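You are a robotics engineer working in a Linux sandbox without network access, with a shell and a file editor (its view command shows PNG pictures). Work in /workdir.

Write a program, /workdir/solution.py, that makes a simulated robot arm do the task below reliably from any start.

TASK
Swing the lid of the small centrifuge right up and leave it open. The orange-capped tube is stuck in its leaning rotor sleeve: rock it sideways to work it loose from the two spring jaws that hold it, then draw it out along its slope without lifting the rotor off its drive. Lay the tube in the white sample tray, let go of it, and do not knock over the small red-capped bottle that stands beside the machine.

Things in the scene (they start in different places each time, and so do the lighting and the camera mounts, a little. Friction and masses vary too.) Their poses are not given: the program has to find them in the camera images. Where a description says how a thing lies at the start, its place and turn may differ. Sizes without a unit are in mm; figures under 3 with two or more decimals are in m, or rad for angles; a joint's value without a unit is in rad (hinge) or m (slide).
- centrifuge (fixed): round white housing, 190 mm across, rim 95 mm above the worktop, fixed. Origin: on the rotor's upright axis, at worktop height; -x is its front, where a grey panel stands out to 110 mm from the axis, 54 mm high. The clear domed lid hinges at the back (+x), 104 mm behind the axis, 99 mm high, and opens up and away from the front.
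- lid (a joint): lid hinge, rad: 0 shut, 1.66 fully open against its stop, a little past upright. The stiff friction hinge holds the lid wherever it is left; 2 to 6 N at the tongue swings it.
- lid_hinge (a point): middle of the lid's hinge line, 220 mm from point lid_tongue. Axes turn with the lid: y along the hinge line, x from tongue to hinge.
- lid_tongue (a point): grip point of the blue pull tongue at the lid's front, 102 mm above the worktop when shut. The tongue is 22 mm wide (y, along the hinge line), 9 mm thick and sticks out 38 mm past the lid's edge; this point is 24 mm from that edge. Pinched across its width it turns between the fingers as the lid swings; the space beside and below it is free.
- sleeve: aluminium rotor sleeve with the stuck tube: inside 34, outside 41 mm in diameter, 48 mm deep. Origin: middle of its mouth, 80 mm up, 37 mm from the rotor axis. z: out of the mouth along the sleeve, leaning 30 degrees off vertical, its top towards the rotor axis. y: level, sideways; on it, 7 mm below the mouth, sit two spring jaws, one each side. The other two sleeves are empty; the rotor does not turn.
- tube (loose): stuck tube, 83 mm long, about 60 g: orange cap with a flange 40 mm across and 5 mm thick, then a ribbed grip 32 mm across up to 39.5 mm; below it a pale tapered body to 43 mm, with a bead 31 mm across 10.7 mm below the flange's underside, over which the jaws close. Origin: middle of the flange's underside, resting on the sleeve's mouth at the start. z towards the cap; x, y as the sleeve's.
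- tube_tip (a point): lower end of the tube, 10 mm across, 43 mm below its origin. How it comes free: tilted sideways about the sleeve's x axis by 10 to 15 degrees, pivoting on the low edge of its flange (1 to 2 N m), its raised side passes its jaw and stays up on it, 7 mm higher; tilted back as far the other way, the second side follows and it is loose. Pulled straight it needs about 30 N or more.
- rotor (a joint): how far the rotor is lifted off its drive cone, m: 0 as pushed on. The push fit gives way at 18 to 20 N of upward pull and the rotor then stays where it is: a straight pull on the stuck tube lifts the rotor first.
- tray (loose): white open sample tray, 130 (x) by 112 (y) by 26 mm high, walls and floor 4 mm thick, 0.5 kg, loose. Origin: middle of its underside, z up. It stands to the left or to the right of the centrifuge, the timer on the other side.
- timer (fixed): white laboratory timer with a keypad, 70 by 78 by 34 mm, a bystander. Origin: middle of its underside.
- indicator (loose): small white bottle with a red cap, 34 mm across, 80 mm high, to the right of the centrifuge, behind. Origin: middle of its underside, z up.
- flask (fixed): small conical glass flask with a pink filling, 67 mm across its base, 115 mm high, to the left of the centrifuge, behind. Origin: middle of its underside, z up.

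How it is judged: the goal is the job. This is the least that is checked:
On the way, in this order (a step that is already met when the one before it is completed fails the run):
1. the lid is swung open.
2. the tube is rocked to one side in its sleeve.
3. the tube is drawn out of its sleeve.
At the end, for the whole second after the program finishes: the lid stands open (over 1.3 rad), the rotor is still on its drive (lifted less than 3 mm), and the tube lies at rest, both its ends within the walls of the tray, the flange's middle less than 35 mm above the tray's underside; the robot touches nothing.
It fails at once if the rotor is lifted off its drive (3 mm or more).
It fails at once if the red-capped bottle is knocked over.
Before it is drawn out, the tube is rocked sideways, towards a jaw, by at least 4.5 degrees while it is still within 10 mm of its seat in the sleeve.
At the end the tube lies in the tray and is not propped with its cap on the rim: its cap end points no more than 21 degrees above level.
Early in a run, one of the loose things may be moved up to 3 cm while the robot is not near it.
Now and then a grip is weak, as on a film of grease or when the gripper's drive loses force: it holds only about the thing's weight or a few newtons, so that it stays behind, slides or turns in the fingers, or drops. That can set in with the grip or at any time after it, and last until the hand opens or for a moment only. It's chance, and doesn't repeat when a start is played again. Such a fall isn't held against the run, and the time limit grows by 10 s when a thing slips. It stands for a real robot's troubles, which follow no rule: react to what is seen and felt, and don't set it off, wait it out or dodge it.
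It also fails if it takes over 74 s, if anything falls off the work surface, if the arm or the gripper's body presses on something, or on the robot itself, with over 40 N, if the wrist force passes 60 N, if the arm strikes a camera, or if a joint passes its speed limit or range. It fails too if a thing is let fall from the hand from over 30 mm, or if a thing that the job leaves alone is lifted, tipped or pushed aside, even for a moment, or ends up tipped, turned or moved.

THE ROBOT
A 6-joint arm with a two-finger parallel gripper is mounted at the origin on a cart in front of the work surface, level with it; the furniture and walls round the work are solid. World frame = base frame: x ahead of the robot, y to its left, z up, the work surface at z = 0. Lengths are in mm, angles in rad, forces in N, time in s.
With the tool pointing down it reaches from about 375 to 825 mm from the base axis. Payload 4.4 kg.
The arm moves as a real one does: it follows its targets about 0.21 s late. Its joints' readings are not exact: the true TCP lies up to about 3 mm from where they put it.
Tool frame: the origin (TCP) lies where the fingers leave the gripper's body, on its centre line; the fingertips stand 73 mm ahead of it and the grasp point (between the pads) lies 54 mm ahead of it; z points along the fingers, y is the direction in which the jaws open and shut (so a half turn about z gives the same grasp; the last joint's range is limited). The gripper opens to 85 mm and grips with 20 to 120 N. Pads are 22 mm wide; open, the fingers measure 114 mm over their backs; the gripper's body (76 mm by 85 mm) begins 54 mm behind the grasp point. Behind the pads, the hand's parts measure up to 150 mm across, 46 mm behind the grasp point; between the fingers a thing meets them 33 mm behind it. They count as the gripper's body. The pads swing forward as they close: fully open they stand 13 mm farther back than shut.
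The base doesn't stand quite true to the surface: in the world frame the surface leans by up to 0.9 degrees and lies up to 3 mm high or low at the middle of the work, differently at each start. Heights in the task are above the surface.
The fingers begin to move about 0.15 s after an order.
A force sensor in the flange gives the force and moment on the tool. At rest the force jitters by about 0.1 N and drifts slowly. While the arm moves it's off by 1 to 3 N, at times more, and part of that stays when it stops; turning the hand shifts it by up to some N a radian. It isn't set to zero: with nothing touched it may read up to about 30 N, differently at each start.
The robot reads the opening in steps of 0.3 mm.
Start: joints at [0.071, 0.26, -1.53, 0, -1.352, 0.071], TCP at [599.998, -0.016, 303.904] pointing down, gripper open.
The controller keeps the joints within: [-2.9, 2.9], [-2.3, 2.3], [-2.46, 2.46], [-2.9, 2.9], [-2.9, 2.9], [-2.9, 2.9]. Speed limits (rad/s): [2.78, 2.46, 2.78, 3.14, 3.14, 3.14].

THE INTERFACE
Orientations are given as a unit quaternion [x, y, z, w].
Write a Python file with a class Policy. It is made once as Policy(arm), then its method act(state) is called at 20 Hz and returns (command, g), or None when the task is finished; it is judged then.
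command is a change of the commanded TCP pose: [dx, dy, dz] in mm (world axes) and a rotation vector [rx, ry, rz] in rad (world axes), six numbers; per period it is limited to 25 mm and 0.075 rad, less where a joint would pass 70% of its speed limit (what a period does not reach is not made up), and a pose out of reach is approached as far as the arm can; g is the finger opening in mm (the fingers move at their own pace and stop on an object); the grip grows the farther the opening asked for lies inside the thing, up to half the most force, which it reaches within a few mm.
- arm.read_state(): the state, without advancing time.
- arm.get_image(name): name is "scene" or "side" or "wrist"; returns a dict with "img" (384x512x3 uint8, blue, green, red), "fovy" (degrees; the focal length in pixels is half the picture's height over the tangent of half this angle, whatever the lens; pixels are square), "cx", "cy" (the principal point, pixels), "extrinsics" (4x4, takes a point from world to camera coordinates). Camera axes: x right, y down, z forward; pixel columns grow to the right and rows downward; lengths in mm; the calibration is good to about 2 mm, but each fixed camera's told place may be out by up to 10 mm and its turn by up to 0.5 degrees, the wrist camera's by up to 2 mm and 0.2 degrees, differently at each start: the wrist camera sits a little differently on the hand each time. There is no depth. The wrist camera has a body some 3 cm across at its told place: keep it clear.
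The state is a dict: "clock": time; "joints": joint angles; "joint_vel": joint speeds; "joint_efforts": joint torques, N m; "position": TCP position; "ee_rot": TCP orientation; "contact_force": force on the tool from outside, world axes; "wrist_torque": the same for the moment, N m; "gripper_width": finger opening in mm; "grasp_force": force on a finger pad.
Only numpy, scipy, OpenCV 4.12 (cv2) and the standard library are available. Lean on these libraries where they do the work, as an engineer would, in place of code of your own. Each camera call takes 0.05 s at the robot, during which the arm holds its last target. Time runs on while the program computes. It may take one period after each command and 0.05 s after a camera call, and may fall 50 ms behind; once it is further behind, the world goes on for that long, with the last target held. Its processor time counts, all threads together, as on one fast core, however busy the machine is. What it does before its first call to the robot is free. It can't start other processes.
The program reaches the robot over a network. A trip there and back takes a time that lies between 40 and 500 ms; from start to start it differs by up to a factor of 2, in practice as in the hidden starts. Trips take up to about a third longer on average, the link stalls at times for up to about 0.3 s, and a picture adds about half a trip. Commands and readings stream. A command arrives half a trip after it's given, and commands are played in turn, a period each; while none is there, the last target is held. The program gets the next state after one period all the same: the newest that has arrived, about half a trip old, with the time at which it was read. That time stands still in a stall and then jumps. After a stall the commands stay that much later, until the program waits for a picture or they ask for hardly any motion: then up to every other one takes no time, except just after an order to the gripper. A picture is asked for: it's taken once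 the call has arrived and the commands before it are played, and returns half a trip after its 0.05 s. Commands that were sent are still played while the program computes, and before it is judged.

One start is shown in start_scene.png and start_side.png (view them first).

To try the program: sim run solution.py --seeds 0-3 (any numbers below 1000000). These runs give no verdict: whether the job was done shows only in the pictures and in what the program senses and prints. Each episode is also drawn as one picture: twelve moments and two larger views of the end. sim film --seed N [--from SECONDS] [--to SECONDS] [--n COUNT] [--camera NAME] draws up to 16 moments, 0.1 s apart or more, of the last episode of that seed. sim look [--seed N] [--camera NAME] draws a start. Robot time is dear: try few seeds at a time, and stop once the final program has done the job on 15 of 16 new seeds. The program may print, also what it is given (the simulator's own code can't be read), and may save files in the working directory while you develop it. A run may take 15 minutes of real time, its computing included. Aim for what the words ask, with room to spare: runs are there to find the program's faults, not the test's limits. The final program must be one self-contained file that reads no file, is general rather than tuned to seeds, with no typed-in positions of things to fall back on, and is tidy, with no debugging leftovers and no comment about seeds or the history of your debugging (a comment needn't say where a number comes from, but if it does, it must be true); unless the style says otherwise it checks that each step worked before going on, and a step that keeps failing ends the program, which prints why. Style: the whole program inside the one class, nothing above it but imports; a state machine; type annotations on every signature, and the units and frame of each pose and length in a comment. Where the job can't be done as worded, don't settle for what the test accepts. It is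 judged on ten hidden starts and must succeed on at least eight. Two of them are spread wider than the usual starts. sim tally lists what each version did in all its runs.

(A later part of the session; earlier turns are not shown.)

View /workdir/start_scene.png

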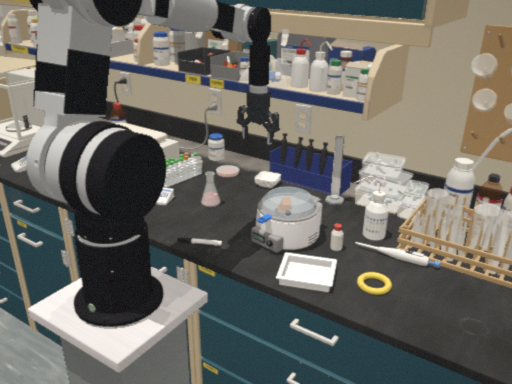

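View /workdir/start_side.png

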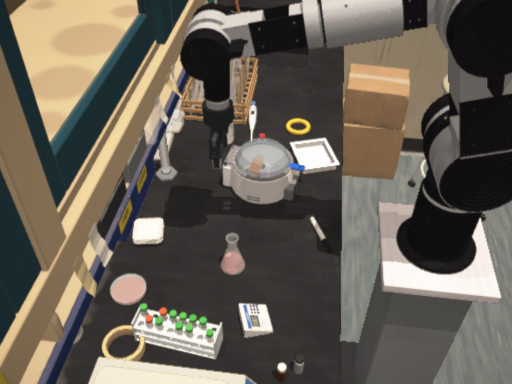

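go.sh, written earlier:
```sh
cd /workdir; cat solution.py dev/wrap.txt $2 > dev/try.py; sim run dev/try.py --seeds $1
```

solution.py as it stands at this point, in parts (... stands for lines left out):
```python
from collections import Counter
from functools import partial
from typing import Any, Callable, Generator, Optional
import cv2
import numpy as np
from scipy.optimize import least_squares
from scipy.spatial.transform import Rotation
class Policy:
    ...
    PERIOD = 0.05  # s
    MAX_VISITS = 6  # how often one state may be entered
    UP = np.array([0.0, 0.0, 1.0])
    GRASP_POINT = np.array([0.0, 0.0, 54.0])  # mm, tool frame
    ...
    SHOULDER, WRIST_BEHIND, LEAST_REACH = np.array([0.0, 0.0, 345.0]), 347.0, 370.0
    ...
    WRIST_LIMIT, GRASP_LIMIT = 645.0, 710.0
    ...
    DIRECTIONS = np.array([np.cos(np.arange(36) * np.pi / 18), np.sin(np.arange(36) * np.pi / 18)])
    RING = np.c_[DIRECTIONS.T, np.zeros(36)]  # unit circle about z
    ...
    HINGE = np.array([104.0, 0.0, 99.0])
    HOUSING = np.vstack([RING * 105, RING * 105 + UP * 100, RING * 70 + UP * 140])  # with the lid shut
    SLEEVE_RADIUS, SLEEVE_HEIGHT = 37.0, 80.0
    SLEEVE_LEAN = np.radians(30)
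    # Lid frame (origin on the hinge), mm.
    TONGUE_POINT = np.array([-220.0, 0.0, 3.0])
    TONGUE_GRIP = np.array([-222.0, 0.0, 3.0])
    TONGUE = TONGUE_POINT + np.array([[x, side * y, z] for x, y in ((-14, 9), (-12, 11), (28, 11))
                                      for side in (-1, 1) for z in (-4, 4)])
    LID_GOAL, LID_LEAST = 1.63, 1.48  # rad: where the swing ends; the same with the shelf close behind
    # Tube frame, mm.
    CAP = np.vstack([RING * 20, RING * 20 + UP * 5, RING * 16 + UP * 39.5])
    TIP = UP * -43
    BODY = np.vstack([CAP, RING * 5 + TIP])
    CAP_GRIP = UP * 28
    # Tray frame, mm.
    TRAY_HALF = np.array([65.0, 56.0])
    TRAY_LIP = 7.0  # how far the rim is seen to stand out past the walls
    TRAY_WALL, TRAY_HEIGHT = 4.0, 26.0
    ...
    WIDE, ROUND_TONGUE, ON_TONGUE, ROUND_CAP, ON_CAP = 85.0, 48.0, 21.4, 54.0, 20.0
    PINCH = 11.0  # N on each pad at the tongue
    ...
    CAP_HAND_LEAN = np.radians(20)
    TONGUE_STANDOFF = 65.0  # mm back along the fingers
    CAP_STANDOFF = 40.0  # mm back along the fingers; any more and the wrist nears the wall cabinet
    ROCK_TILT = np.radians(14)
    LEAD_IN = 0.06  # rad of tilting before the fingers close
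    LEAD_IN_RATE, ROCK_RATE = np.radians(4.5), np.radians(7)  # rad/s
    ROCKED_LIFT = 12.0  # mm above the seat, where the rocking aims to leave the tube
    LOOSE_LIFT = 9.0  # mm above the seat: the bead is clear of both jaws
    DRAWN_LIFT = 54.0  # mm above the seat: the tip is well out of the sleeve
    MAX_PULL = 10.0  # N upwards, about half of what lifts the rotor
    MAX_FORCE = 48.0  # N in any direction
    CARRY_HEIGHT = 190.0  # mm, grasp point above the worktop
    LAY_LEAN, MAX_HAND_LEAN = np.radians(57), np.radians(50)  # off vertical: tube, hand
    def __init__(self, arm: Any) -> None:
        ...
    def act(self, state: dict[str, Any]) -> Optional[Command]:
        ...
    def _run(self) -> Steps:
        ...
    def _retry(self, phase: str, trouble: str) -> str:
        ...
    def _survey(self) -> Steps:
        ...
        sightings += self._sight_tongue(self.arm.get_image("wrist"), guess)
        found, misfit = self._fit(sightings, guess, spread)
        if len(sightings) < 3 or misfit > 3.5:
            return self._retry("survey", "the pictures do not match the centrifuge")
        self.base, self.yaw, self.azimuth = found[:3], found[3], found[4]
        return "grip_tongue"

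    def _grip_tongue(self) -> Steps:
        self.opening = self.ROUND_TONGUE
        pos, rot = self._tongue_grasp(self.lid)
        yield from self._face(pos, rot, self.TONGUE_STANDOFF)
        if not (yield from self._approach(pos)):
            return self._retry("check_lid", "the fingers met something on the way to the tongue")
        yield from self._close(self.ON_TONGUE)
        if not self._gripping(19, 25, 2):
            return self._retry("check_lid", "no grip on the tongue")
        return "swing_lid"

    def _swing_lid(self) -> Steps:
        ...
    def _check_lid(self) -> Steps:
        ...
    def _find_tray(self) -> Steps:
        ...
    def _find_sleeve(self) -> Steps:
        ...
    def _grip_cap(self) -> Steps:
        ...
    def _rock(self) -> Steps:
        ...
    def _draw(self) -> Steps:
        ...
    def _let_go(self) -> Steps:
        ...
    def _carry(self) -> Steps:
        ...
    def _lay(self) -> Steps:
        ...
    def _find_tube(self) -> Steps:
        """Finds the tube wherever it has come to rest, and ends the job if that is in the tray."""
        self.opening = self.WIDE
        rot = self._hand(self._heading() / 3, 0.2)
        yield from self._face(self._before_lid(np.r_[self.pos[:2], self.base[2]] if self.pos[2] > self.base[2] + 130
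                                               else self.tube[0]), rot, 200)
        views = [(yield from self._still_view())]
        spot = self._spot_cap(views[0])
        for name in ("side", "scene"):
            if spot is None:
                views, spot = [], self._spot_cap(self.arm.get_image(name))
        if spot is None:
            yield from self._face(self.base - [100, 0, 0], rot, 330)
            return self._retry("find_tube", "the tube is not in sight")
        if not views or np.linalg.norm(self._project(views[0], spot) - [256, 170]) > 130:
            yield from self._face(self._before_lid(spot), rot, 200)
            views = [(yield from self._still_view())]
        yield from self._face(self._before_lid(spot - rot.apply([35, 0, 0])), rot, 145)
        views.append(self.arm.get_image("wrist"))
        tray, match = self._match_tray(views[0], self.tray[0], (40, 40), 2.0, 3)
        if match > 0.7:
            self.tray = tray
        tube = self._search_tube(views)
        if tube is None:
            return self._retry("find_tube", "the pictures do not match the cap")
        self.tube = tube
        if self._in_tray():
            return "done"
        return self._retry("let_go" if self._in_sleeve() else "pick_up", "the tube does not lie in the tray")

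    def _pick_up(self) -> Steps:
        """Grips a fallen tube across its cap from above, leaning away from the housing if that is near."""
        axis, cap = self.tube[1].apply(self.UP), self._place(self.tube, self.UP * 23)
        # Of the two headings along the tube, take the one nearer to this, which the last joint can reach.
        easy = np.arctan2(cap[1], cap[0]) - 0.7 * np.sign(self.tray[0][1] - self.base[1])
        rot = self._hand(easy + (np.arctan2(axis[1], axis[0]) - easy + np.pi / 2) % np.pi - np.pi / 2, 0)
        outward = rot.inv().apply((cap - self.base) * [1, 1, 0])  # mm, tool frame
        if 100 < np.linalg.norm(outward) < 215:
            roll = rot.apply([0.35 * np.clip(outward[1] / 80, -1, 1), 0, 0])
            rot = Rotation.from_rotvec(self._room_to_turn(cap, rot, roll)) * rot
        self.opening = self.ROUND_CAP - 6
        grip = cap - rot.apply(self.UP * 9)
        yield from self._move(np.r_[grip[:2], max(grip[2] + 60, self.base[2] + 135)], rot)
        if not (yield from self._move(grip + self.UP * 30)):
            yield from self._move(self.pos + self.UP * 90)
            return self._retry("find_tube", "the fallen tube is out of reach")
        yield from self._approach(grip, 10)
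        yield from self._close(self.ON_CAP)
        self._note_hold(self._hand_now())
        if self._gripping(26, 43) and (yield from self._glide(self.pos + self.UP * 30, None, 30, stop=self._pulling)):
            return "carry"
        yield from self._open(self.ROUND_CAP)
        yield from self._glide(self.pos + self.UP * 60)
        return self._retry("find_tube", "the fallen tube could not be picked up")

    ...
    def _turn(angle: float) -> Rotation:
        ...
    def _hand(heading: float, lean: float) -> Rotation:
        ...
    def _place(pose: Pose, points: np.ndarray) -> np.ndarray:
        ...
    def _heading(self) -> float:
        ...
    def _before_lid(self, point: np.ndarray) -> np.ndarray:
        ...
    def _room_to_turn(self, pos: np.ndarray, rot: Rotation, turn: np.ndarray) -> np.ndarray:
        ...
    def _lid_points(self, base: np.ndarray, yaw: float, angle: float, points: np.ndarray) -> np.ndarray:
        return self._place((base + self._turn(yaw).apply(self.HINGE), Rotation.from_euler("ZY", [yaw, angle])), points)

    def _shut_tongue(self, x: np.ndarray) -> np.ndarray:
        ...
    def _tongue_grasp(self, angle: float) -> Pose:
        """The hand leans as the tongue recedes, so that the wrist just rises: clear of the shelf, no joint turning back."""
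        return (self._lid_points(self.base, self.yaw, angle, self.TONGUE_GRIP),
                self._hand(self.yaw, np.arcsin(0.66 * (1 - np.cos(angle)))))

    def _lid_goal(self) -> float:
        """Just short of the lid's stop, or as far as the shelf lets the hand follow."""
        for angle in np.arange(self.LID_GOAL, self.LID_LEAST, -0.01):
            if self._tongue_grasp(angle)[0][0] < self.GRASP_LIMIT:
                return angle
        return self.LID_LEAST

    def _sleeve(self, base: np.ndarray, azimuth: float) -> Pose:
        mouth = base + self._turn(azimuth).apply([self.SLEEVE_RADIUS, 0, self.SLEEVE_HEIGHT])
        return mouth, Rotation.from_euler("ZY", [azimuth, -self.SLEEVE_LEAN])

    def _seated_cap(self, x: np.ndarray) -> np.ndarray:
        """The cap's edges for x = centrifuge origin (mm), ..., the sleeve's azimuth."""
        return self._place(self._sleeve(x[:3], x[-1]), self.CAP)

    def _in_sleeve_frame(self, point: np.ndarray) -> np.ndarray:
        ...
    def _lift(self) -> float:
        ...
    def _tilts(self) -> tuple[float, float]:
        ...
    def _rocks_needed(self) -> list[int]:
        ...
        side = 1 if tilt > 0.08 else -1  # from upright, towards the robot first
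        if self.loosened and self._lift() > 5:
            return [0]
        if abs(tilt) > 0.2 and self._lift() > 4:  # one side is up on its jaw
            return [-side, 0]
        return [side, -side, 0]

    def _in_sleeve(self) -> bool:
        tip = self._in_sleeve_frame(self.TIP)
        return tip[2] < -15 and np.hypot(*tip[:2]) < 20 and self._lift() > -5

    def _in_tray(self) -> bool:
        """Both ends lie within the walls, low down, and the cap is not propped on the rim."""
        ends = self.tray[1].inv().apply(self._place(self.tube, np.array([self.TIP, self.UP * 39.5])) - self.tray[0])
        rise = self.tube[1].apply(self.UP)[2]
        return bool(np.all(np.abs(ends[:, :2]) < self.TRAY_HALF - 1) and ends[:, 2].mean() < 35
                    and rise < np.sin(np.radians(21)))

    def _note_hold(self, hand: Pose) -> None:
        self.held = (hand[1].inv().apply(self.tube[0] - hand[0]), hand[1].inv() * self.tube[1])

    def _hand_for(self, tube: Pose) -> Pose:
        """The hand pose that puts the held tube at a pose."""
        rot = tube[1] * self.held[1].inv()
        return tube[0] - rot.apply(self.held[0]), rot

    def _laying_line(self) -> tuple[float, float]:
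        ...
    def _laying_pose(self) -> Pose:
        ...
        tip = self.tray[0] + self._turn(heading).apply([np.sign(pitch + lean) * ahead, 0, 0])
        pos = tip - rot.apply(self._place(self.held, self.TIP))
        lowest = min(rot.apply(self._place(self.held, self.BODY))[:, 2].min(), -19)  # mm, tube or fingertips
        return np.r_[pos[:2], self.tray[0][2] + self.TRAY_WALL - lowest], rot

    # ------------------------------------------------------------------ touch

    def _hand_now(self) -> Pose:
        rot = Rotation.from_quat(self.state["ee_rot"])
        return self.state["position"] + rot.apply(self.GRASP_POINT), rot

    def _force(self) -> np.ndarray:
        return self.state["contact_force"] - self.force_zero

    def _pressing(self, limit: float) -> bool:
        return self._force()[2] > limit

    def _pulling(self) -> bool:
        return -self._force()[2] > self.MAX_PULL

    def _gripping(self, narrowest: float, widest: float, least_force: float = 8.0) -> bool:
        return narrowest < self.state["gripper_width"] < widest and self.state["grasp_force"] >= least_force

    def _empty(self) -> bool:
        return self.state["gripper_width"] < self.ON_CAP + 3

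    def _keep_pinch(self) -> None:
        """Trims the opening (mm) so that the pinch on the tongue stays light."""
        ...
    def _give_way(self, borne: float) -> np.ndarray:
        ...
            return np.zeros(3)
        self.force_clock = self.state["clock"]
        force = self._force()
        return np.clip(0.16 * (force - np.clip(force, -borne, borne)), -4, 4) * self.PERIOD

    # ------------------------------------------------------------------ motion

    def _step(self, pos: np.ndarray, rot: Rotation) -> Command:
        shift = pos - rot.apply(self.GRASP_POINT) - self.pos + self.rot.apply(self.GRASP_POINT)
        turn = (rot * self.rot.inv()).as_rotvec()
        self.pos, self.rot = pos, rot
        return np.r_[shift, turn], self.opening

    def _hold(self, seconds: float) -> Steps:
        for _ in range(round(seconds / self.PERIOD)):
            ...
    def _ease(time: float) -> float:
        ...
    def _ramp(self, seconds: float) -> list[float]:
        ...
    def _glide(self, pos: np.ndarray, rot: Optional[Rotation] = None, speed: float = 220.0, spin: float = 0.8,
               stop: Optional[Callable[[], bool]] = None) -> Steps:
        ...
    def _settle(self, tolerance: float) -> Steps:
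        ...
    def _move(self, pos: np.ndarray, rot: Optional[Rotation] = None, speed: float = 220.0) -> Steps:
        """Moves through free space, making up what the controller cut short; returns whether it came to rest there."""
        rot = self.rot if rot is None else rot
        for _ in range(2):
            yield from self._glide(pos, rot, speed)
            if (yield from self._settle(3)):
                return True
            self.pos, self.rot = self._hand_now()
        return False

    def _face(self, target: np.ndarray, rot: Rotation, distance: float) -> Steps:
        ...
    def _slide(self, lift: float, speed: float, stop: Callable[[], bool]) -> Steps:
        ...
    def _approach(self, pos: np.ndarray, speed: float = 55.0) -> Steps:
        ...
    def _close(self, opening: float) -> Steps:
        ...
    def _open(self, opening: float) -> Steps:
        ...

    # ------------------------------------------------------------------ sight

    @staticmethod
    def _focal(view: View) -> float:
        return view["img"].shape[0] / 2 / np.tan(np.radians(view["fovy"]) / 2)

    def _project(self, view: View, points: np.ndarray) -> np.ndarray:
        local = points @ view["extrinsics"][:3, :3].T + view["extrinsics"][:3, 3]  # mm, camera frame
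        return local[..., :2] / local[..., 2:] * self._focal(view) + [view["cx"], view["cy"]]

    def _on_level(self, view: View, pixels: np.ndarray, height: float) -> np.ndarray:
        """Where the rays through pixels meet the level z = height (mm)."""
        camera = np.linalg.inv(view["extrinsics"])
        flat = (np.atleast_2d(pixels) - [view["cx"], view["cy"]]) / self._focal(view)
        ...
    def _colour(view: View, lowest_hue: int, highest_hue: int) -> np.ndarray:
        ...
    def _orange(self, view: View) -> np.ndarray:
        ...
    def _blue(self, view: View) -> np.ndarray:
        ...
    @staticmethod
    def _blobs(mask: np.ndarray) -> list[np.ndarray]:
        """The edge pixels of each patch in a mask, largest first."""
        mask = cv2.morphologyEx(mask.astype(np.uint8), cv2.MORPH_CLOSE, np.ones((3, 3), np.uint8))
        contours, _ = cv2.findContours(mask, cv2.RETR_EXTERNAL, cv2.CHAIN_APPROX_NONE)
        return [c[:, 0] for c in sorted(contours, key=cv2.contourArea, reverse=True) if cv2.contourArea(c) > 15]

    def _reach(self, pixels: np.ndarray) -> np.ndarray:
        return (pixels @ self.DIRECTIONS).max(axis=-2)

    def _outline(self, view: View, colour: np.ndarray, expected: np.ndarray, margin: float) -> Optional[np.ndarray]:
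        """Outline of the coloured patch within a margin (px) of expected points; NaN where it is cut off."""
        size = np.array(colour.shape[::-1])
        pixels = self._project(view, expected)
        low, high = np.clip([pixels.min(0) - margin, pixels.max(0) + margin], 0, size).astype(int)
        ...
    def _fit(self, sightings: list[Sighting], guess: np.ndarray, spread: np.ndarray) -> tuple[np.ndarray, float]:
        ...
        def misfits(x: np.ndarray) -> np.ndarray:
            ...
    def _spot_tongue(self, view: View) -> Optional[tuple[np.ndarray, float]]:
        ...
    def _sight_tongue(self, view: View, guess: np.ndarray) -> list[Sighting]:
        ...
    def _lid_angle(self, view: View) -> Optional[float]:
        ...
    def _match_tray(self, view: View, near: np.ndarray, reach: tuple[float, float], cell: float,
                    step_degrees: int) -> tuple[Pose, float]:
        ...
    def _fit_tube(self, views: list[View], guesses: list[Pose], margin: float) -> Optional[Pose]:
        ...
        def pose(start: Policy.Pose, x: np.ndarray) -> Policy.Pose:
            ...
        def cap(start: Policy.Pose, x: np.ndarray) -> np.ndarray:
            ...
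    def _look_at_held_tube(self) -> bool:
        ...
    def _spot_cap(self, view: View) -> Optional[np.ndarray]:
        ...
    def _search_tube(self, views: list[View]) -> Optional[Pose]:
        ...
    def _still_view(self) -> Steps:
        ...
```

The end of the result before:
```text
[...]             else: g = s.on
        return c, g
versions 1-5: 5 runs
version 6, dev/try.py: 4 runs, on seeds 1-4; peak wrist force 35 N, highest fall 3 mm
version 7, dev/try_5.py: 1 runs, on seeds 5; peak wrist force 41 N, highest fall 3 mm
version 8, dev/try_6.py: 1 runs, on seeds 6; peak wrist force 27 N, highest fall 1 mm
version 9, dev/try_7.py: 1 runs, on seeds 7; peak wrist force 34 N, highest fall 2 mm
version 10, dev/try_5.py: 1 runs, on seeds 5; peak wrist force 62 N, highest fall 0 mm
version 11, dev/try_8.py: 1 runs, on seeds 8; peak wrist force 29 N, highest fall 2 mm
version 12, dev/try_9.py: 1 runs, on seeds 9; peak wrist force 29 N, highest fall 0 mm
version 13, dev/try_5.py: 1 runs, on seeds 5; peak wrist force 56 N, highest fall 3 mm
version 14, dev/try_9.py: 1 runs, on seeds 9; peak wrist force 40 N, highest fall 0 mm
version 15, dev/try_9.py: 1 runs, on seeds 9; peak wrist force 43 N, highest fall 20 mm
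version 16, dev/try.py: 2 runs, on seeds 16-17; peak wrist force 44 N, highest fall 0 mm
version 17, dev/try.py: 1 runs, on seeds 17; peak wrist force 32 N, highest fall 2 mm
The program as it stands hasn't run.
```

```bash
cd /workdir && awk 'length>118{print FILENAME": "FNR": "length}' solution.py; python3 -m pyflakes solution.py 2>&1 | head; python3 - <<'E'
import ast,re
src=open('solution.py').read()
t=ast.parse(src)
for n in ast.walk(t):
    if isinstance(n,ast.FunctionDef):
        miss=[a.arg for a in n.args.args if a.annotation is None and a.arg!='self']
        if miss or n.returns is None: print('ann',n.name,miss)
        if len(re.findall(r'\b'+n.name+r'\b',src))<2: print('unused',n.name)
for c in set(re.findall(r'\b[A-Z][A-Z_]{2,}\b',src)):
    if len(re.findall(r'\b'+c+r'\b',src))<2 and 'cv2.'+c not in src: print('const',c)
E
```

```text
solution.py: 462: 119
solution.py: 469: 124
solution.py: 641: 119
unused __init__
unused act
const TCP
```

```bash
cd /workdir && python3 - <<'E'
s=open('solution.py').read()
def r(a,b):
    global s
    assert s.count(a)==1,a
    s=s.replace(a,b)
r('''        return self._place((base + self._turn(yaw).apply(self.HINGE), Rotation.from_euler("ZY", [yaw, angle])), points)
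''','''        """Takes points (mm) from the lid's frame to the world, for a centrifuge origin (mm), yaw and lid angle."""
        hinge = base + self._turn(yaw).apply(self.HINGE)
        return self._place((hinge, Rotation.from_euler("ZY", [yaw, angle])), points)
''')
r('''        """The hand leans as the tongue recedes, so that the wrist just rises: clear of the shelf, no joint turning back."""
''','''        """The hand's pose on the tongue at a lid angle.

        The hand leans as the tongue recedes, so that the wrist mostly rises and stays clear of the shelf.
        """
''')
r('''        """Moves through free space, making up what the controller cut short; returns whether it came to rest there."""
''','''        """Moves through free space (mm/s), making up what the controller cut short; returns whether it arrived."""
''')
r('''    def _sleeve(self, base: np.ndarray, azimuth: float) -> Pose:
''','''    def _sleeve(self, base: np.ndarray, azimuth: float) -> Pose:
        """The sleeve's pose, which is also the seated tube's, for a centrifuge origin (mm)."""
''')
r('''    def _note_hold(self, hand: Pose) -> None:
''','''    def _note_hold(self, hand: Pose) -> None:
        """Notes the tube's pose in the frame of the hand at a pose."""
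''')
r('''    def _hand_now(self) -> Pose:
''','''    def _hand_now(self) -> Pose:
        """The hand's measured pose."""
''')
r('''    def _step(self, pos: np.ndarray, rot: Rotation) -> Command:
''','''    def _step(self, pos: np.ndarray, rot: Rotation) -> Command:
        """The command that takes the hand's target to a pose."""
''')
r('''    def _project(self, view: View, points: np.ndarray) -> np.ndarray:
''','''    def _project(self, view: View, points: np.ndarray) -> np.ndarray:
        """Takes points (mm) from the world to a picture (px)."""
''')
r('''    def _reach(self, pixels: np.ndarray) -> np.ndarray:
''','''    def _reach(self, pixels: np.ndarray) -> np.ndarray:
        """The outline of a set of pixels."""
''')
r('''    def _gripping(self, narrowest: float, widest: float, least_force: float = 8.0) -> bool:
''','''    def _gripping(self, narrowest: float, widest: float, least_force: float = 8.0) -> bool:
        """The opening lies between two widths (mm) and the pads press with at least a force (N)."""
''')
r('''    def _grip_tongue(self) -> Steps:
''','''    def _grip_tongue(self) -> Steps:
        """Pinches the tongue lightly across its width."""
''')
r('''    def _in_sleeve(self) -> bool:
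''','''    def _in_sleeve(self) -> bool:
        """The tip is well inside the sleeve."""
''')
r('''    LID_GOAL, LID_LEAST = 1.63, 1.48  # rad: where the swing ends; the same with the shelf close behind
''','''    LID_GOAL, LID_LEAST = 1.63, 1.48  # rad: where the swing ends; the least with the shelf close behind
''')
r('''        yield from self._face(self._before_lid(np.r_[self.pos[:2], self.base[2]] if self.pos[2] > self.base[2] + 130
                                               else self.tube[0]), rot, 200)
''','''        carrying = self.pos[2] > self.base[2] + 130
        likely = np.r_[self.pos[:2], self.base[2]] if carrying else self.tube[0]
        yield from self._face(self._before_lid(likely), rot, 200)
''')
r('''        if self._gripping(26, 43) and (yield from self._glide(self.pos + self.UP * 30, None, 30, stop=self._pulling)):
''','''        lifted = self.pos + self.UP * 30
        if self._gripping(26, 43) and (yield from self._glide(lifted, None, 30, stop=self._pulling)):
''')
r('''carrying = self.pos[2] > self.base[2] + 130
        likely = np.r_[self.pos[:2], self.base[2]] if carrying else''','''aloft = self.pos[2] > self.base[2] + 130  # then the tube has dropped from the hand on its way
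        likely = np.r_[self.pos[:2], self.base[2]] if aloft else''')
open('solution.py','w').write(s)
E
awk 'length>118{print FNR": "length}' solution.py; bash dev/go.sh 100-103
```

```text
seed 100: ran (50.35 s, 0.47 s of it while the program computed)
  peaks (forces smoothed over 0.04 s; joint_speed as a share of its limit): {'wrist_N': 29.72, 'joint_speed': 0.46}
  printed:
    log 219654989
      [2.6] survey [552.72 -76.81  -7.01] yaw -10.8 az 56.0 [0.4, 0.36]
      [5.2] grip_tongue  
      [11.3] swing_lid |F|max 30 Fz -12.4..6.8  
      [13.9] check_lid lid 1.61 [('tray', [483.0, 233.0], 70, 0.99)]
      [16.1] find_tray  [('tray', [489.0, 263.0], 69, 0.97)]
      [20.1] find_sleeve [554.16 -77.36  -6.98] yaw -10.8 az 58.8 [0.35]
      [23.7] grip_cap |F|max 4 Fz -1.8..1.2 held [-0. -0. -0.] pitch 10 
      [33.1] rock |F|max 20 Fz -10.2..14.7 tube@sleeve [ 0.86 -1.54 11.44] tilt -0.2 held [-1.99 -0.68  0.49] pitch 13 [0.32, 0.32, 0.32]
      [35.0] draw |F|max 3 Fz -1.7..-0.2 tube@sleeve [ 1.41 -0.66 53.41] tilt -0.5 held [-3.72 -0.55  1.64] pitch 18 [0.82, 0.82, 0.82]
      [39.4] carry  
      [45.4] lay |F|max 16 Fz -1.8..15.4 held [-3.27 -0.29  1.72] pitch 14 [0.29, 0.29, 0.29]
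    Done at 48.6 s: the lid is open and the tube lies in the tray.
      [48.6] find_tube tip [-25.91 -29.28  29.35] top [26.14 34.   19.78] elev -6.7 [('tray', [489.0, 263.0], 69, 0.86), 1.94, 1.93, 0.51, 0.52, 1.81, 1.81, 2.36, 2.29]
seed 101: ran (57.92 s, 0.6 s of it while the program computed)
  peaks (forces smoothed over 0.04 s; joint_speed as a share of its limit): {'wrist_N': 55.68, 'joint_speed': 0.53}
  printed:
    log 219655170
      [2.8] survey [ 574.44 -123.96   -7.49] yaw 2.3 az 51.8 [0.3, 0.41]
      [5.6] grip_tongue  
    9.5 s, swing_lid: the lid resists.
      [9.5] swing_lid |F|max 47 Fz -6.9..30.0  
    11.5 s, check_lid: the lid stands at only 1.21 rad.
      [11.5] check_lid lid 1.21 
      [14.8] grip_tongue  
      [17.5] swing_lid |F|max 23 Fz -1.4..17.5  
      [20.1] check_lid lid 1.63 [('tray', [489.0, 236.0], 10, 0.99)]
      [22.4] find_tray  [('tray', [463.0, 252.0], 6, 0.96)]
      [26.9] find_sleeve [ 574.68 -124.87   -6.19] yaw 2.3 az 53.1 [0.31]
      [30.8] grip_cap |F|max 4 Fz -0.9..1.4 held [-0. -0. -0.] pitch 10 
      [40.4] rock |F|max 24 Fz -11.2..20.2 tube@sleeve [ 0.83 -1.15 11.08] tilt 0.2 held [-1.08 -0.38  0.65] pitch 12 [0.28, 0.28, 0.28]
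      [42.4] draw |F|max 2 Fz -2.0..-0.6 tube@sleeve [ 0.49 -0.5  53.99] tilt -0.1 held [-0.76  0.01  0.6 ] pitch 12 [0.26, 0.26, 0.26]
      [46.3] carry  
      [52.7] lay |F|max 19 Fz -2.2..18.1 held [-1.38 -0.01  0.95] pitch 12 [0.26, 0.26, 0.26]
    Done at 56.0 s: the lid is open and the tube lies in the tray.
      [56.0] find_tube tip [ 21.55 -33.71  25.17] top [-22.65  35.39  16.28] elev -6.2 [('tray', [463.0, 252.0], 6, 0.86), 1.86, 1.86, 0.53, 0.52, 1.8, 1.81, 2.23, 2.22]
seed 102: ran (62.84 s, 0.47 s of it while the program computed)
  peaks (forces smoothed over 0.04 s; joint_speed as a share of its limit): {'wrist_N': 34.86, 'joint_speed': 0.44}
  printed:
    log 219654985
      [2.5] survey [586.42 -50.45  -8.37] yaw -4.7 az 52.1 [0.37, 0.46]
      [5.0] grip_tongue  
      [11.2] swing_lid |F|max 35 Fz -13.8..25.9  
      [13.8] check_lid lid 1.66 [('tray', [511.0, 240.0], 130, 0.99)]
      [15.8] find_tray  [('tray', [487.0, 268.0], 129, 0.99)]
      [19.8] find_sleeve [586.39 -49.53  -7.9 ] yaw -4.7 az 53.7 [0.75]
      [23.3] grip_cap |F|max 2 Fz -1.6..1.6 held [0. 0. 0.] pitch 10 
    23.6 s, rock: the grip on the cap gave way.
      [23.6] rock |F|max 4 Fz -1.5..3.3 tube@sleeve [0. 0. 0.] tilt 0.0 held [0. 0. 0.] pitch 10 
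      [25.2] let_go tube@sleeve [-0.08  0.46  0.34] tilt 0.2  [0.32]
      [29.1] grip_cap |F|max 2 Fz -1.5..1.7 held [0. 0. 0.] pitch 9 
    30.8 s, rock: the grip on the cap gave way.
      [30.8] rock |F|max 26 Fz -12.6..22.0 tube@sleeve [-0.08  0.46  0.34] tilt 0.2 held [0. 0. 0.] pitch 9 
      [32.5] let_go tube@sleeve [-0.04  0.51  0.48] tilt 0.4  [0.27]
      [36.0] grip_cap |F|max 1 Fz -1.0..0.9 held [-0. -0. -0.] pitch 9 
      [46.1] rock |F|max 19 Fz -11.5..11.4 tube@sleeve [ 0.26 -0.55 10.01] tilt -0.6 held [-2.47 -0.96  2.72] pitch 14 [0.45, 0.45, 0.45]
      [48.1] draw |F|max 22 Fz -1.5..21.8 tube@sleeve [ 0.49 -0.65 53.63] tilt 0.0 held [-2.21 -0.75  2.95] pitch 14 [0.41, 0.41, 0.4]
      [52.3] carry  
      [57.9] lay |F|max 19 Fz -1.8..18.3 held [-3.12 -0.45  3.88] pitch 14 [0.41, 0.42, 0.41]
    Done at 61.1 s: the lid is open and the tube lies in the tray.
      [61.1] find_tube tip [-28.46   6.88  31.13] top [ 51.51 -11.33  22.2 ] elev -6.2 [('tray', [489.0, 266.0], 132, 0.88), 1.99, 1.99, 0.55, 0.54, 1.85, 1.85, 2.47, 2.4]
seed 103: ran (73.5 s, 1.38 s of it while the program computed)
  peaks (forces smoothed over 0.04 s; joint_speed as a share of its limit): {'wrist_N': 34.86, 'joint_speed': 0.47}
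  printed:
    log 219654986
      [3.1] survey [ 521.19 -139.06   -9.32] yaw 8.2 az 67.3 [0.34, 0.46]
      [5.6] grip_tongue  
      [11.9] swing_lid |F|max 35 Fz -20.9..13.6  
      [14.7] check_lid lid 1.62 [('tray', [416.0, -344.0], 130, 0.67)]
      [16.4] find_tray  [('tray', [418.0, -338.0], 42, 0.96)]
      [20.3] find_sleeve [ 522.61 -138.97   -8.89] yaw 8.2 az 69.2 [0.29]
      [24.0] grip_cap |F|max 3 Fz -0.9..1.5 held [-0. -0. -0.] pitch 10 
      [33.0] rock |F|max 19 Fz -6.8..17.5 tube@sleeve [ 0.75 -1.56 12.05] tilt 0.1 held [-2.57  0.28  0.55] pitch 14 [0.27, 0.26, 0.27]
      [35.0] draw |F|max 2 Fz -1.8..-0.8 tube@sleeve [ 0.19 -0.45 53.72] tilt -0.0 held [-2.06  0.68  0.5 ] pitch 12 [0.28, 0.28, 0.28]
      [37.3] carry  
      [43.5] lay |F|max 20 Fz -1.8..19.1 held [-2.16  0.27  0.22] pitch 11 [0.24, 0.24, 0.24]
    48.5 s, find_tube: the pictures do not match the cap.
    53.1 s, find_tube: the pictures do not match the cap.
    57.7 s, find_tube: the pictures do not match the cap.
    62.3 s, find_tube: the pictures do not match the cap.
    67.1 s, find_tube: the pictures do not match the cap.
    71.8 s, find_tube: the pictures do not match the cap.
    Giving up at 'find_tube': the pictures do not match the cap.
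seed 100 drawn, picture: /workdir/pics/film_25_100.png
seed 101 drawn, picture: /workdir/pics/film_25_101.png
seed 102 drawn, picture: /workdir/pics/film_25_102.png
seed 103 drawn, picture: /workdir/pics/film_25_103.png
4 run
```

View /workdir/pics/film_25_103.png

```bash
cd /workdir && cat dev/tt.py dev/tab.py dev/jt.py; python3 dev/tt.py 219655170 5.4 10.5 2
```

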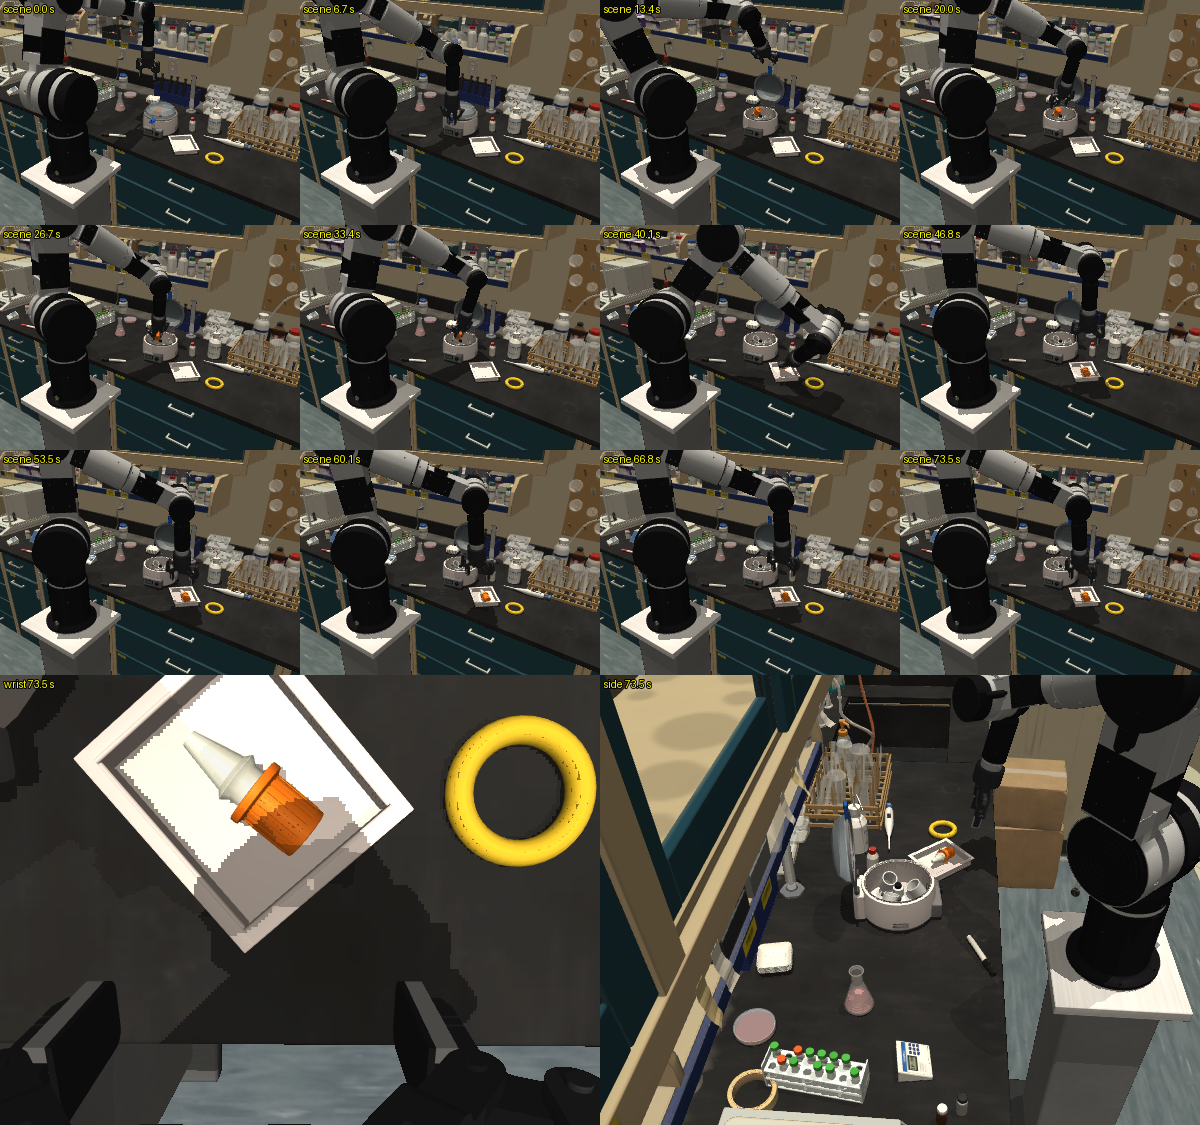

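```text
import sys; sys.path.insert(0,'dev'); sys.path.insert(0,'.')
from show import *
from solution import Policy
ims,log,_,ex=load(sys.argv[1]); P=Policy.__new__(Policy); log=[l[:5] for l in log]
I=[i for i,l in enumerate(log) if float(sys.argv[2])<=l[0]['clock']<=float(sys.argv[3])]
org,fr=P._sleeve(ex['base'],ex['azimuth']) if len(sys.argv)<6 else (ex['base'],R.from_euler('z',ex['yaw']))
table(log,I[0],I[-1]+1,int(sys.argv[4]),fr,org)
import sys; sys.path.insert(0,'dev'); sys.path.insert(0,'.')
from show import *
from solution import Policy
ims,log,_,ex=load(sys.argv[1]); P=Policy.__new__(Policy); sheet(ims)
log=[l[:5] for l in log]
for ph in sys.argv[3:]:
    I=[i for i,l in enumerate(log) if l[4]==ph]
    if not I: continue
    if ph in('rock','draw','grip_cap','let_go'): org,fr=P._sleeve(ex['base'],ex['azimuth'])
    else: org,fr=ex['base'],R.from_euler('z',ex['yaw'])
    table(log,I[0]-(14 if ph in('rock','swing_lid') else 0),I[-1]+1,int(sys.argv[2]),fr,org)
import sys; sys.path.insert(0,'dev'); sys.path.insert(0,'.')
from show import *
from kin import *
if sys.argv[1]=='old': ims,log,marks,ex=pickle.load(open('data/run_215893205.pkl','rb'))
else: ims,log,_,ex=load(sys.argv[1])
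t0,t1,step=float(sys.argv[2]),float(sys.argv[3]),int(sys.argv[4])
L=[l for l in log if t0<=l[0]['clock']<=t1]; q0=L[0][0]['joints']; e0=L[0][0]['joint_efforts']; f0=L[0][0]['contact_force']
for l in L[::step]:
    st=l[0]; qc,_=ik(l[1],R.from_quat(l[2]),st['joints'])
    print(f"{st['clock']:.2f} cmd",fmt((qc-q0)*1000),'| act',fmt((st['joints']-q0)*1000),'| eff',fmt(st['joint_efforts']-e0),'| F',fmt(st['contact_force']-f0,0))
 5.42 cmd  -85.9   92.1   73.5   0.0 | err    0.4   -0.4    0.5 rot   -0.0    0.0    0.1 | F    4.6    1.7   -1.5 M    0.00    0.00    0.00 | w 21.8 g 17 grip_tongue
 5.52 cmd  -85.9   92.1   73.5   0.0 | err    0.5   -0.4    0.5 rot   -0.0    0.0    0.1 | F    5.8    1.7   -2.0 M    0.06   -0.22   -0.04 | w 21.8 g 17 grip_tongue
 5.62 cmd  -85.7   92.1   73.8  -0.0 | err    0.3   -0.4    0.2 rot   -0.0   -0.0    0.1 | F    5.7    1.5   -2.1 M    0.06   -0.23   -0.04 | w 21.8 g 17 swing_lid
 5.72 cmd  -85.2   92.1   74.6  -0.0 | err   -0.2   -0.4   -0.6 rot   -0.0    0.0    0.1 | F    5.8    1.7   -1.9 M    0.05   -0.22   -0.03 | w 21.8 g 17 swing_lid
 5.83 cmd  -84.4   92.0   75.9  -0.0 | err   -1.0   -0.4   -2.0 rot   -0.0    0.0    0.1 | F    5.8    2.0   -2.1 M    0.05   -0.23   -0.04 | w 21.8 g 17 swing_lid
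 5.91 cmd  -83.3   92.0   77.8  -0.0 | err   -2.1   -0.3   -3.8 rot   -0.0    0.0    0.1 | F    5.7    2.0   -2.1 M    0.05   -0.23   -0.04 | w 21.8 g 17 swing_lid
 6.03 cmd  -81.9   91.9   80.1  -0.0 | err   -3.6   -0.2   -6.1 rot   -0.0    0.0    0.1 | F    5.8    1.7   -2.0 M    0.05   -0.21   -0.04 | w 21.8 g 17 swing_lid
 6.12 cmd  -80.2   91.8   82.9  -0.0 | err   -5.3   -0.1   -8.9 rot   -0.0    0.0    0.1 | F    5.7    1.8   -1.7 M    0.05   -0.23   -0.03 | w 21.8 g 17 swing_lid
 6.22 cmd  -78.1   91.5   86.1  -0.1 | err   -7.3    0.1  -12.1 rot   -0.0    0.0    0.1 | F    5.6    1.6   -1.9 M    0.05   -0.22   -0.04 | w 21.8 g 17 swing_lid
 6.33 cmd  -75.8   91.3   89.6  -0.1 | err   -9.4    0.5  -15.1 rot   -0.0   -0.0    0.1 | F    6.6   -4.7   -9.3 M   -0.89   -0.90    0.52 | w 21.8 g 16 swing_lid
 6.42 cmd  -73.1   90.8   93.6  -0.1 | err  -11.1    1.0  -17.5 rot   -0.1   -0.0    0.1 | F   10.9  -12.8  -12.5 M   -1.94   -1.86    1.12 | w 21.8 g 16 swing_lid
 6.53 cmd  -70.2   90.3   97.8  -0.2 | err  -12.8    1.6  -19.3 rot   -0.1   -0.1    0.1 | F   13.8  -19.1  -15.0 M   -2.96   -2.56    1.69 | w 21.8 g 16 swing_lid
 6.61 cmd  -66.9   89.6  102.4  -0.3 | err  -14.6    2.4  -21.4 rot   -0.2   -0.1    0.2 | F   13.3  -18.4  -14.9 M   -2.89   -2.44    1.67 | w 21.8 g 16 swing_lid
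 6.72 cmd  -63.4   88.8  107.2  -0.4 | err  -15.7    3.2  -21.9 rot   -0.2   -0.1    0.1 | F   13.1  -13.9  -14.7 M   -2.22   -2.29    1.29 | w 21.8 g 16 swing_lid
 6.82 cmd  -59.5   87.7  112.2  -0.6 | err  -17.3    4.0  -23.3 rot   -0.2   -0.1    0.2 | F   13.5  -12.0  -15.7 M   -1.87   -2.45    1.08 | w 21.8 g 16 swing_lid
 6.92 cmd  -55.3   86.5  117.4  -0.7 | err  -18.8    5.0  -24.0 rot   -0.2   -0.1    0.2 | F   14.9   -8.7  -16.7 M   -1.39   -2.79    0.75 | w 21.8 g 16 swing_lid
 7.03 cmd  -50.7   85.0  122.7  -1.0 | err  -20.5    6.0  -24.9 rot   -0.3   -0.1    0.2 | F   16.8   -4.0  -19.4 M   -0.75   -3.21    0.41 | w 21.8 g 16 swing_lid
 7.12 cmd  -45.9   83.4  128.0  -1.2 | err  -22.2    7.1  -25.4 rot   -0.3   -0.2    0.3 | F   19.2    1.8  -20.2 M    0.14   -3.71   -0.07 | w 21.8 g 16 swing_lid
 7.22 cmd  -40.7   81.5  133.5  -1.5 | err  -23.8    8.3  -26.0 rot   -0.4   -0.3    0.3 | F   15.0    2.7  -18.0 M    0.28   -2.90   -0.14 | w 21.8 g 16 swing_lid
 7.33 cmd  -35.3   79.4  138.9  -1.8 | err  -25.4    9.6  -26.4 rot   -0.5   -0.4    0.4 | F   12.7    5.7  -16.2 M    0.68   -2.40   -0.33 | w 21.8 g 15 swing_lid
 7.41 cmd  -29.6   76.9  144.4  -2.2 | err  -27.7   11.2  -27.5 rot   -0.7   -0.5    0.4 | F   11.3    7.2  -14.4 M    1.00   -2.04   -0.49 | w 21.8 g 15 swing_lid
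 7.52 cmd  -23.7   74.2  149.7  -2.6 | err  -28.9   12.5  -27.1 rot   -0.9   -0.7    0.5 | F    9.0   10.9  -12.9 M    1.51   -1.52   -0.73 | w 21.8 g 14 swing_lid
 7.62 cmd  -17.5   71.1  155.0  -3.0 | err  -30.4   14.0  -27.0 rot   -1.1   -1.0    0.7 | F    7.3   14.2   -9.7 M    2.00   -1.06   -1.02 | w 21.8 g 14 swing_lid
 7.72 cmd  -11.2   67.8  160.2  -3.5 | err  -31.8   15.4  -26.7 rot   -1.4   -1.2    0.8 | F    6.7   17.6   -8.3 M    2.55   -0.62   -1.23 | w 21.8 g 13 swing_lid
 7.83 cmd   -4.6   64.1  165.2  -4.1 | err  -32.5   16.6  -25.9 rot   -1.7   -1.6    1.0 | F    5.2   19.8   -4.6 M    3.08   -0.22   -1.47 | w 21.8 g 13 swing_lid
 7.92 cmd    2.1   60.2  169.9  -4.7 | err  -33.7   18.0  -25.3 rot   -2.1   -1.9    1.2 | F    4.2   24.1   -1.7 M    3.51    0.03   -1.64 | w 21.8 g 13 swing_lid
 8.02 cmd    8.9   56.0  174.5  -5.3 | err  -35.1   19.3  -25.0 rot   -2.5   -2.3    1.4 | F    4.8   25.7   -0.1 M    3.85    0.14   -1.79 | w 21.8 g 13 swing_lid
 8.12 cmd   15.9   51.5  178.7  -6.0 | err  -35.8   20.4  -24.2 rot   -3.0   -2.8    1.7 | F    6.0   27.3    1.4 M    4.11    0.15   -1.86 | w 21.8 g 14 swing_lid
 8.22 cmd   22.9   46.7  182.7  -6.7 | err  -36.4   21.4  -23.2 rot   -3.6   -3.3    2.0 | F    6.2   27.9    2.2 M    4.31    0.05   -1.88 | w 21.8 g 14 swing_lid
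 8.32 cmd   30.1   41.8  186.4  -7.4 | err  -36.3   21.9  -21.7 rot   -4.2   -3.9    2.3 | F    7.8   25.7    0.5 M    4.07   -0.22   -1.70 | w 21.8 g 14 swing_lid
 8.41 cmd   37.2   36.5  189.7  -8.2 | err  -37.9   23.8  -21.1 rot   -4.7   -4.4    2.6 | F    8.5   20.1   -4.6 M    3.24   -0.53   -1.29 | w 21.8 g 13 swing_lid
 8.53 cmd   44.3   31.1  192.7  -9.1 | err  -37.6   24.7  -18.9 rot   -5.4   -5.0    2.9 | F    6.1   13.9   -7.6 M    2.19   -0.54   -0.79 | w 21.8 g 12 swing_lid
 8.62 cmd   51.3   25.5  195.4  -9.9 | err  -38.1   25.9  -17.6 rot   -6.0   -5.6    3.3 | F    6.5   22.1    1.3 M    3.28    0.05   -1.29 | w 21.8 g 13 swing_lid
 8.72 cmd   58.3   19.7  197.7 -10.8 | err  -38.8   27.2  -16.5 rot   -6.7   -6.2    3.7 | F    7.1   23.4    4.6 M    3.68    0.19   -1.38 | w 21.8 g 13 swing_lid
 8.82 cmd   65.2   13.8  199.6 -11.7 | err  -38.1   27.2  -14.7 rot   -7.5   -7.0    4.2 | F    8.5   24.8    6.4 M    3.83    0.07   -1.36 | w 21.8 g 14 swing_lid
 8.84 cmd   71.9    7.7  201.2 -12.7 | err  -43.6   32.3  -15.8 rot   -7.7   -7.2    4.2 | F    8.6   24.7    6.3 M    3.85    0.04   -1.35 | w 21.8 g 14 swing_lid
 8.84 cmd   78.5    1.6  202.4 -13.6 | err  -50.1   38.5  -17.0 rot   -7.7   -7.2    4.2 | F    8.6   24.7    6.3 M    3.85    0.04   -1.35 | w 21.8 g 14 swing_lid
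 9.12 cmd   84.9   -4.5  203.3 -14.6 | err  -37.7   29.0  -10.7 rot  -10.0   -9.4    5.5 | F   12.0   22.6    1.4 M    3.56   -0.75   -0.87 | w 21.8 g 13 swing_lid
 9.22 cmd   91.2  -10.6  203.8 -15.6 | err  -41.4   32.9  -10.3 rot  -10.4   -9.7    5.7 | F   11.3   22.8    1.1 M    3.62   -0.71   -0.92 | w 21.8 g 14 swing_lid
 9.32 cmd   97.3  -16.6  204.0 -16.5 | err  -45.4   37.0   -9.9 rot  -10.7   -9.9    5.9 | F   11.9   32.4   16.1 M    4.70    0.17   -1.61 | w 21.8 g 19 swing_lid
 9.42 cmd  103.2  -22.6  203.8 -17.5 | err  -47.5   39.6   -8.8 rot  -11.2  -10.4    6.2 | F   12.5   37.6   25.7 M    5.42    0.76   -2.08 | w 21.8 g 27 swing_lid
 9.53 cmd  103.2  -22.6  203.8 -17.5 | err  -40.7   33.5   -6.9 rot  -12.1  -11.3    6.7 | F   15.9   39.7   30.2 M    5.54    0.49   -1.98 | w 22.1 g 35 check_lid
 9.62 cmd  103.2  -22.6  203.8 -17.5 | err  -34.3   27.6   -5.4 rot  -13.0  -12.2    7.3 | F   18.2   39.9   31.7 M    5.35   -0.07   -1.62 | w 22.1 g 37 check_lid
 9.72 cmd  103.2  -22.6  203.8 -17.5 | err  -26.7   20.4   -4.0 rot  -14.2  -13.2    7.9 | F   22.7   38.5   32.1 M    4.99   -0.75   -1.10 | w 22.1 g 37 check_lid
 9.82 cmd  103.2  -22.6  203.8 -17.5 | err  -20.1   13.7   -3.2 rot  -15.2  -14.2    8.5 | F   24.1   37.3   32.8 M    4.66   -1.30   -0.61 | w 22.1 g 36 check_lid
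 9.93 cmd  103.2  -22.6  203.8 -17.5 | err  -14.1    7.7   -2.9 rot  -16.2  -15.1    9.1 | F   24.7   32.5   26.7 M    4.19   -1.66   -0.14 | w 22.1 g 32 check_lid
10.03 cmd  103.2  -22.6  203.8 -17.5 | err  -11.0    3.2   -2.5 rot  -16.9  -15.5    9.6 | F    0.6    2.3   -1.2 M    0.69    0.76    0.10 | w 30.3 g 1 check_lid
10.12 cmd  103.2  -22.6  203.8 -17.5 | err   -9.5    1.4   -2.2 rot  -17.2  -15.7    9.7 | F   -0.7    1.2   -2.5 M    0.45    0.81    0.15 | w 45.3 g 0 check_lid
10.22 cmd  102.7  -21.4  205.1 -17.4 | err   -7.6    0.1   -4.1 rot  -17.2  -16.0    9.7 | F   -0.2    0.1   -2.7 M    0.49    0.81    0.14 | w 59.2 g 0 check_lid
10.32 cmd   99.3  -13.3  214.1 -16.4 | err   -2.1   -8.2  -13.1 rot  -17.3  -16.2    9.8 | F   -0.5    0.6   -2.3 M    0.47    0.81    0.16 | w 60.1 g 0 check_lid
10.42 cmd   94.1   -0.6  228.2 -14.9 | err    5.6  -21.5  -26.3 rot  -17.4  -16.3    9.9 | F   -0.7    0.7   -2.1 M    0.46    0.79    0.13 | w 60.1 g 0 check_lid
```

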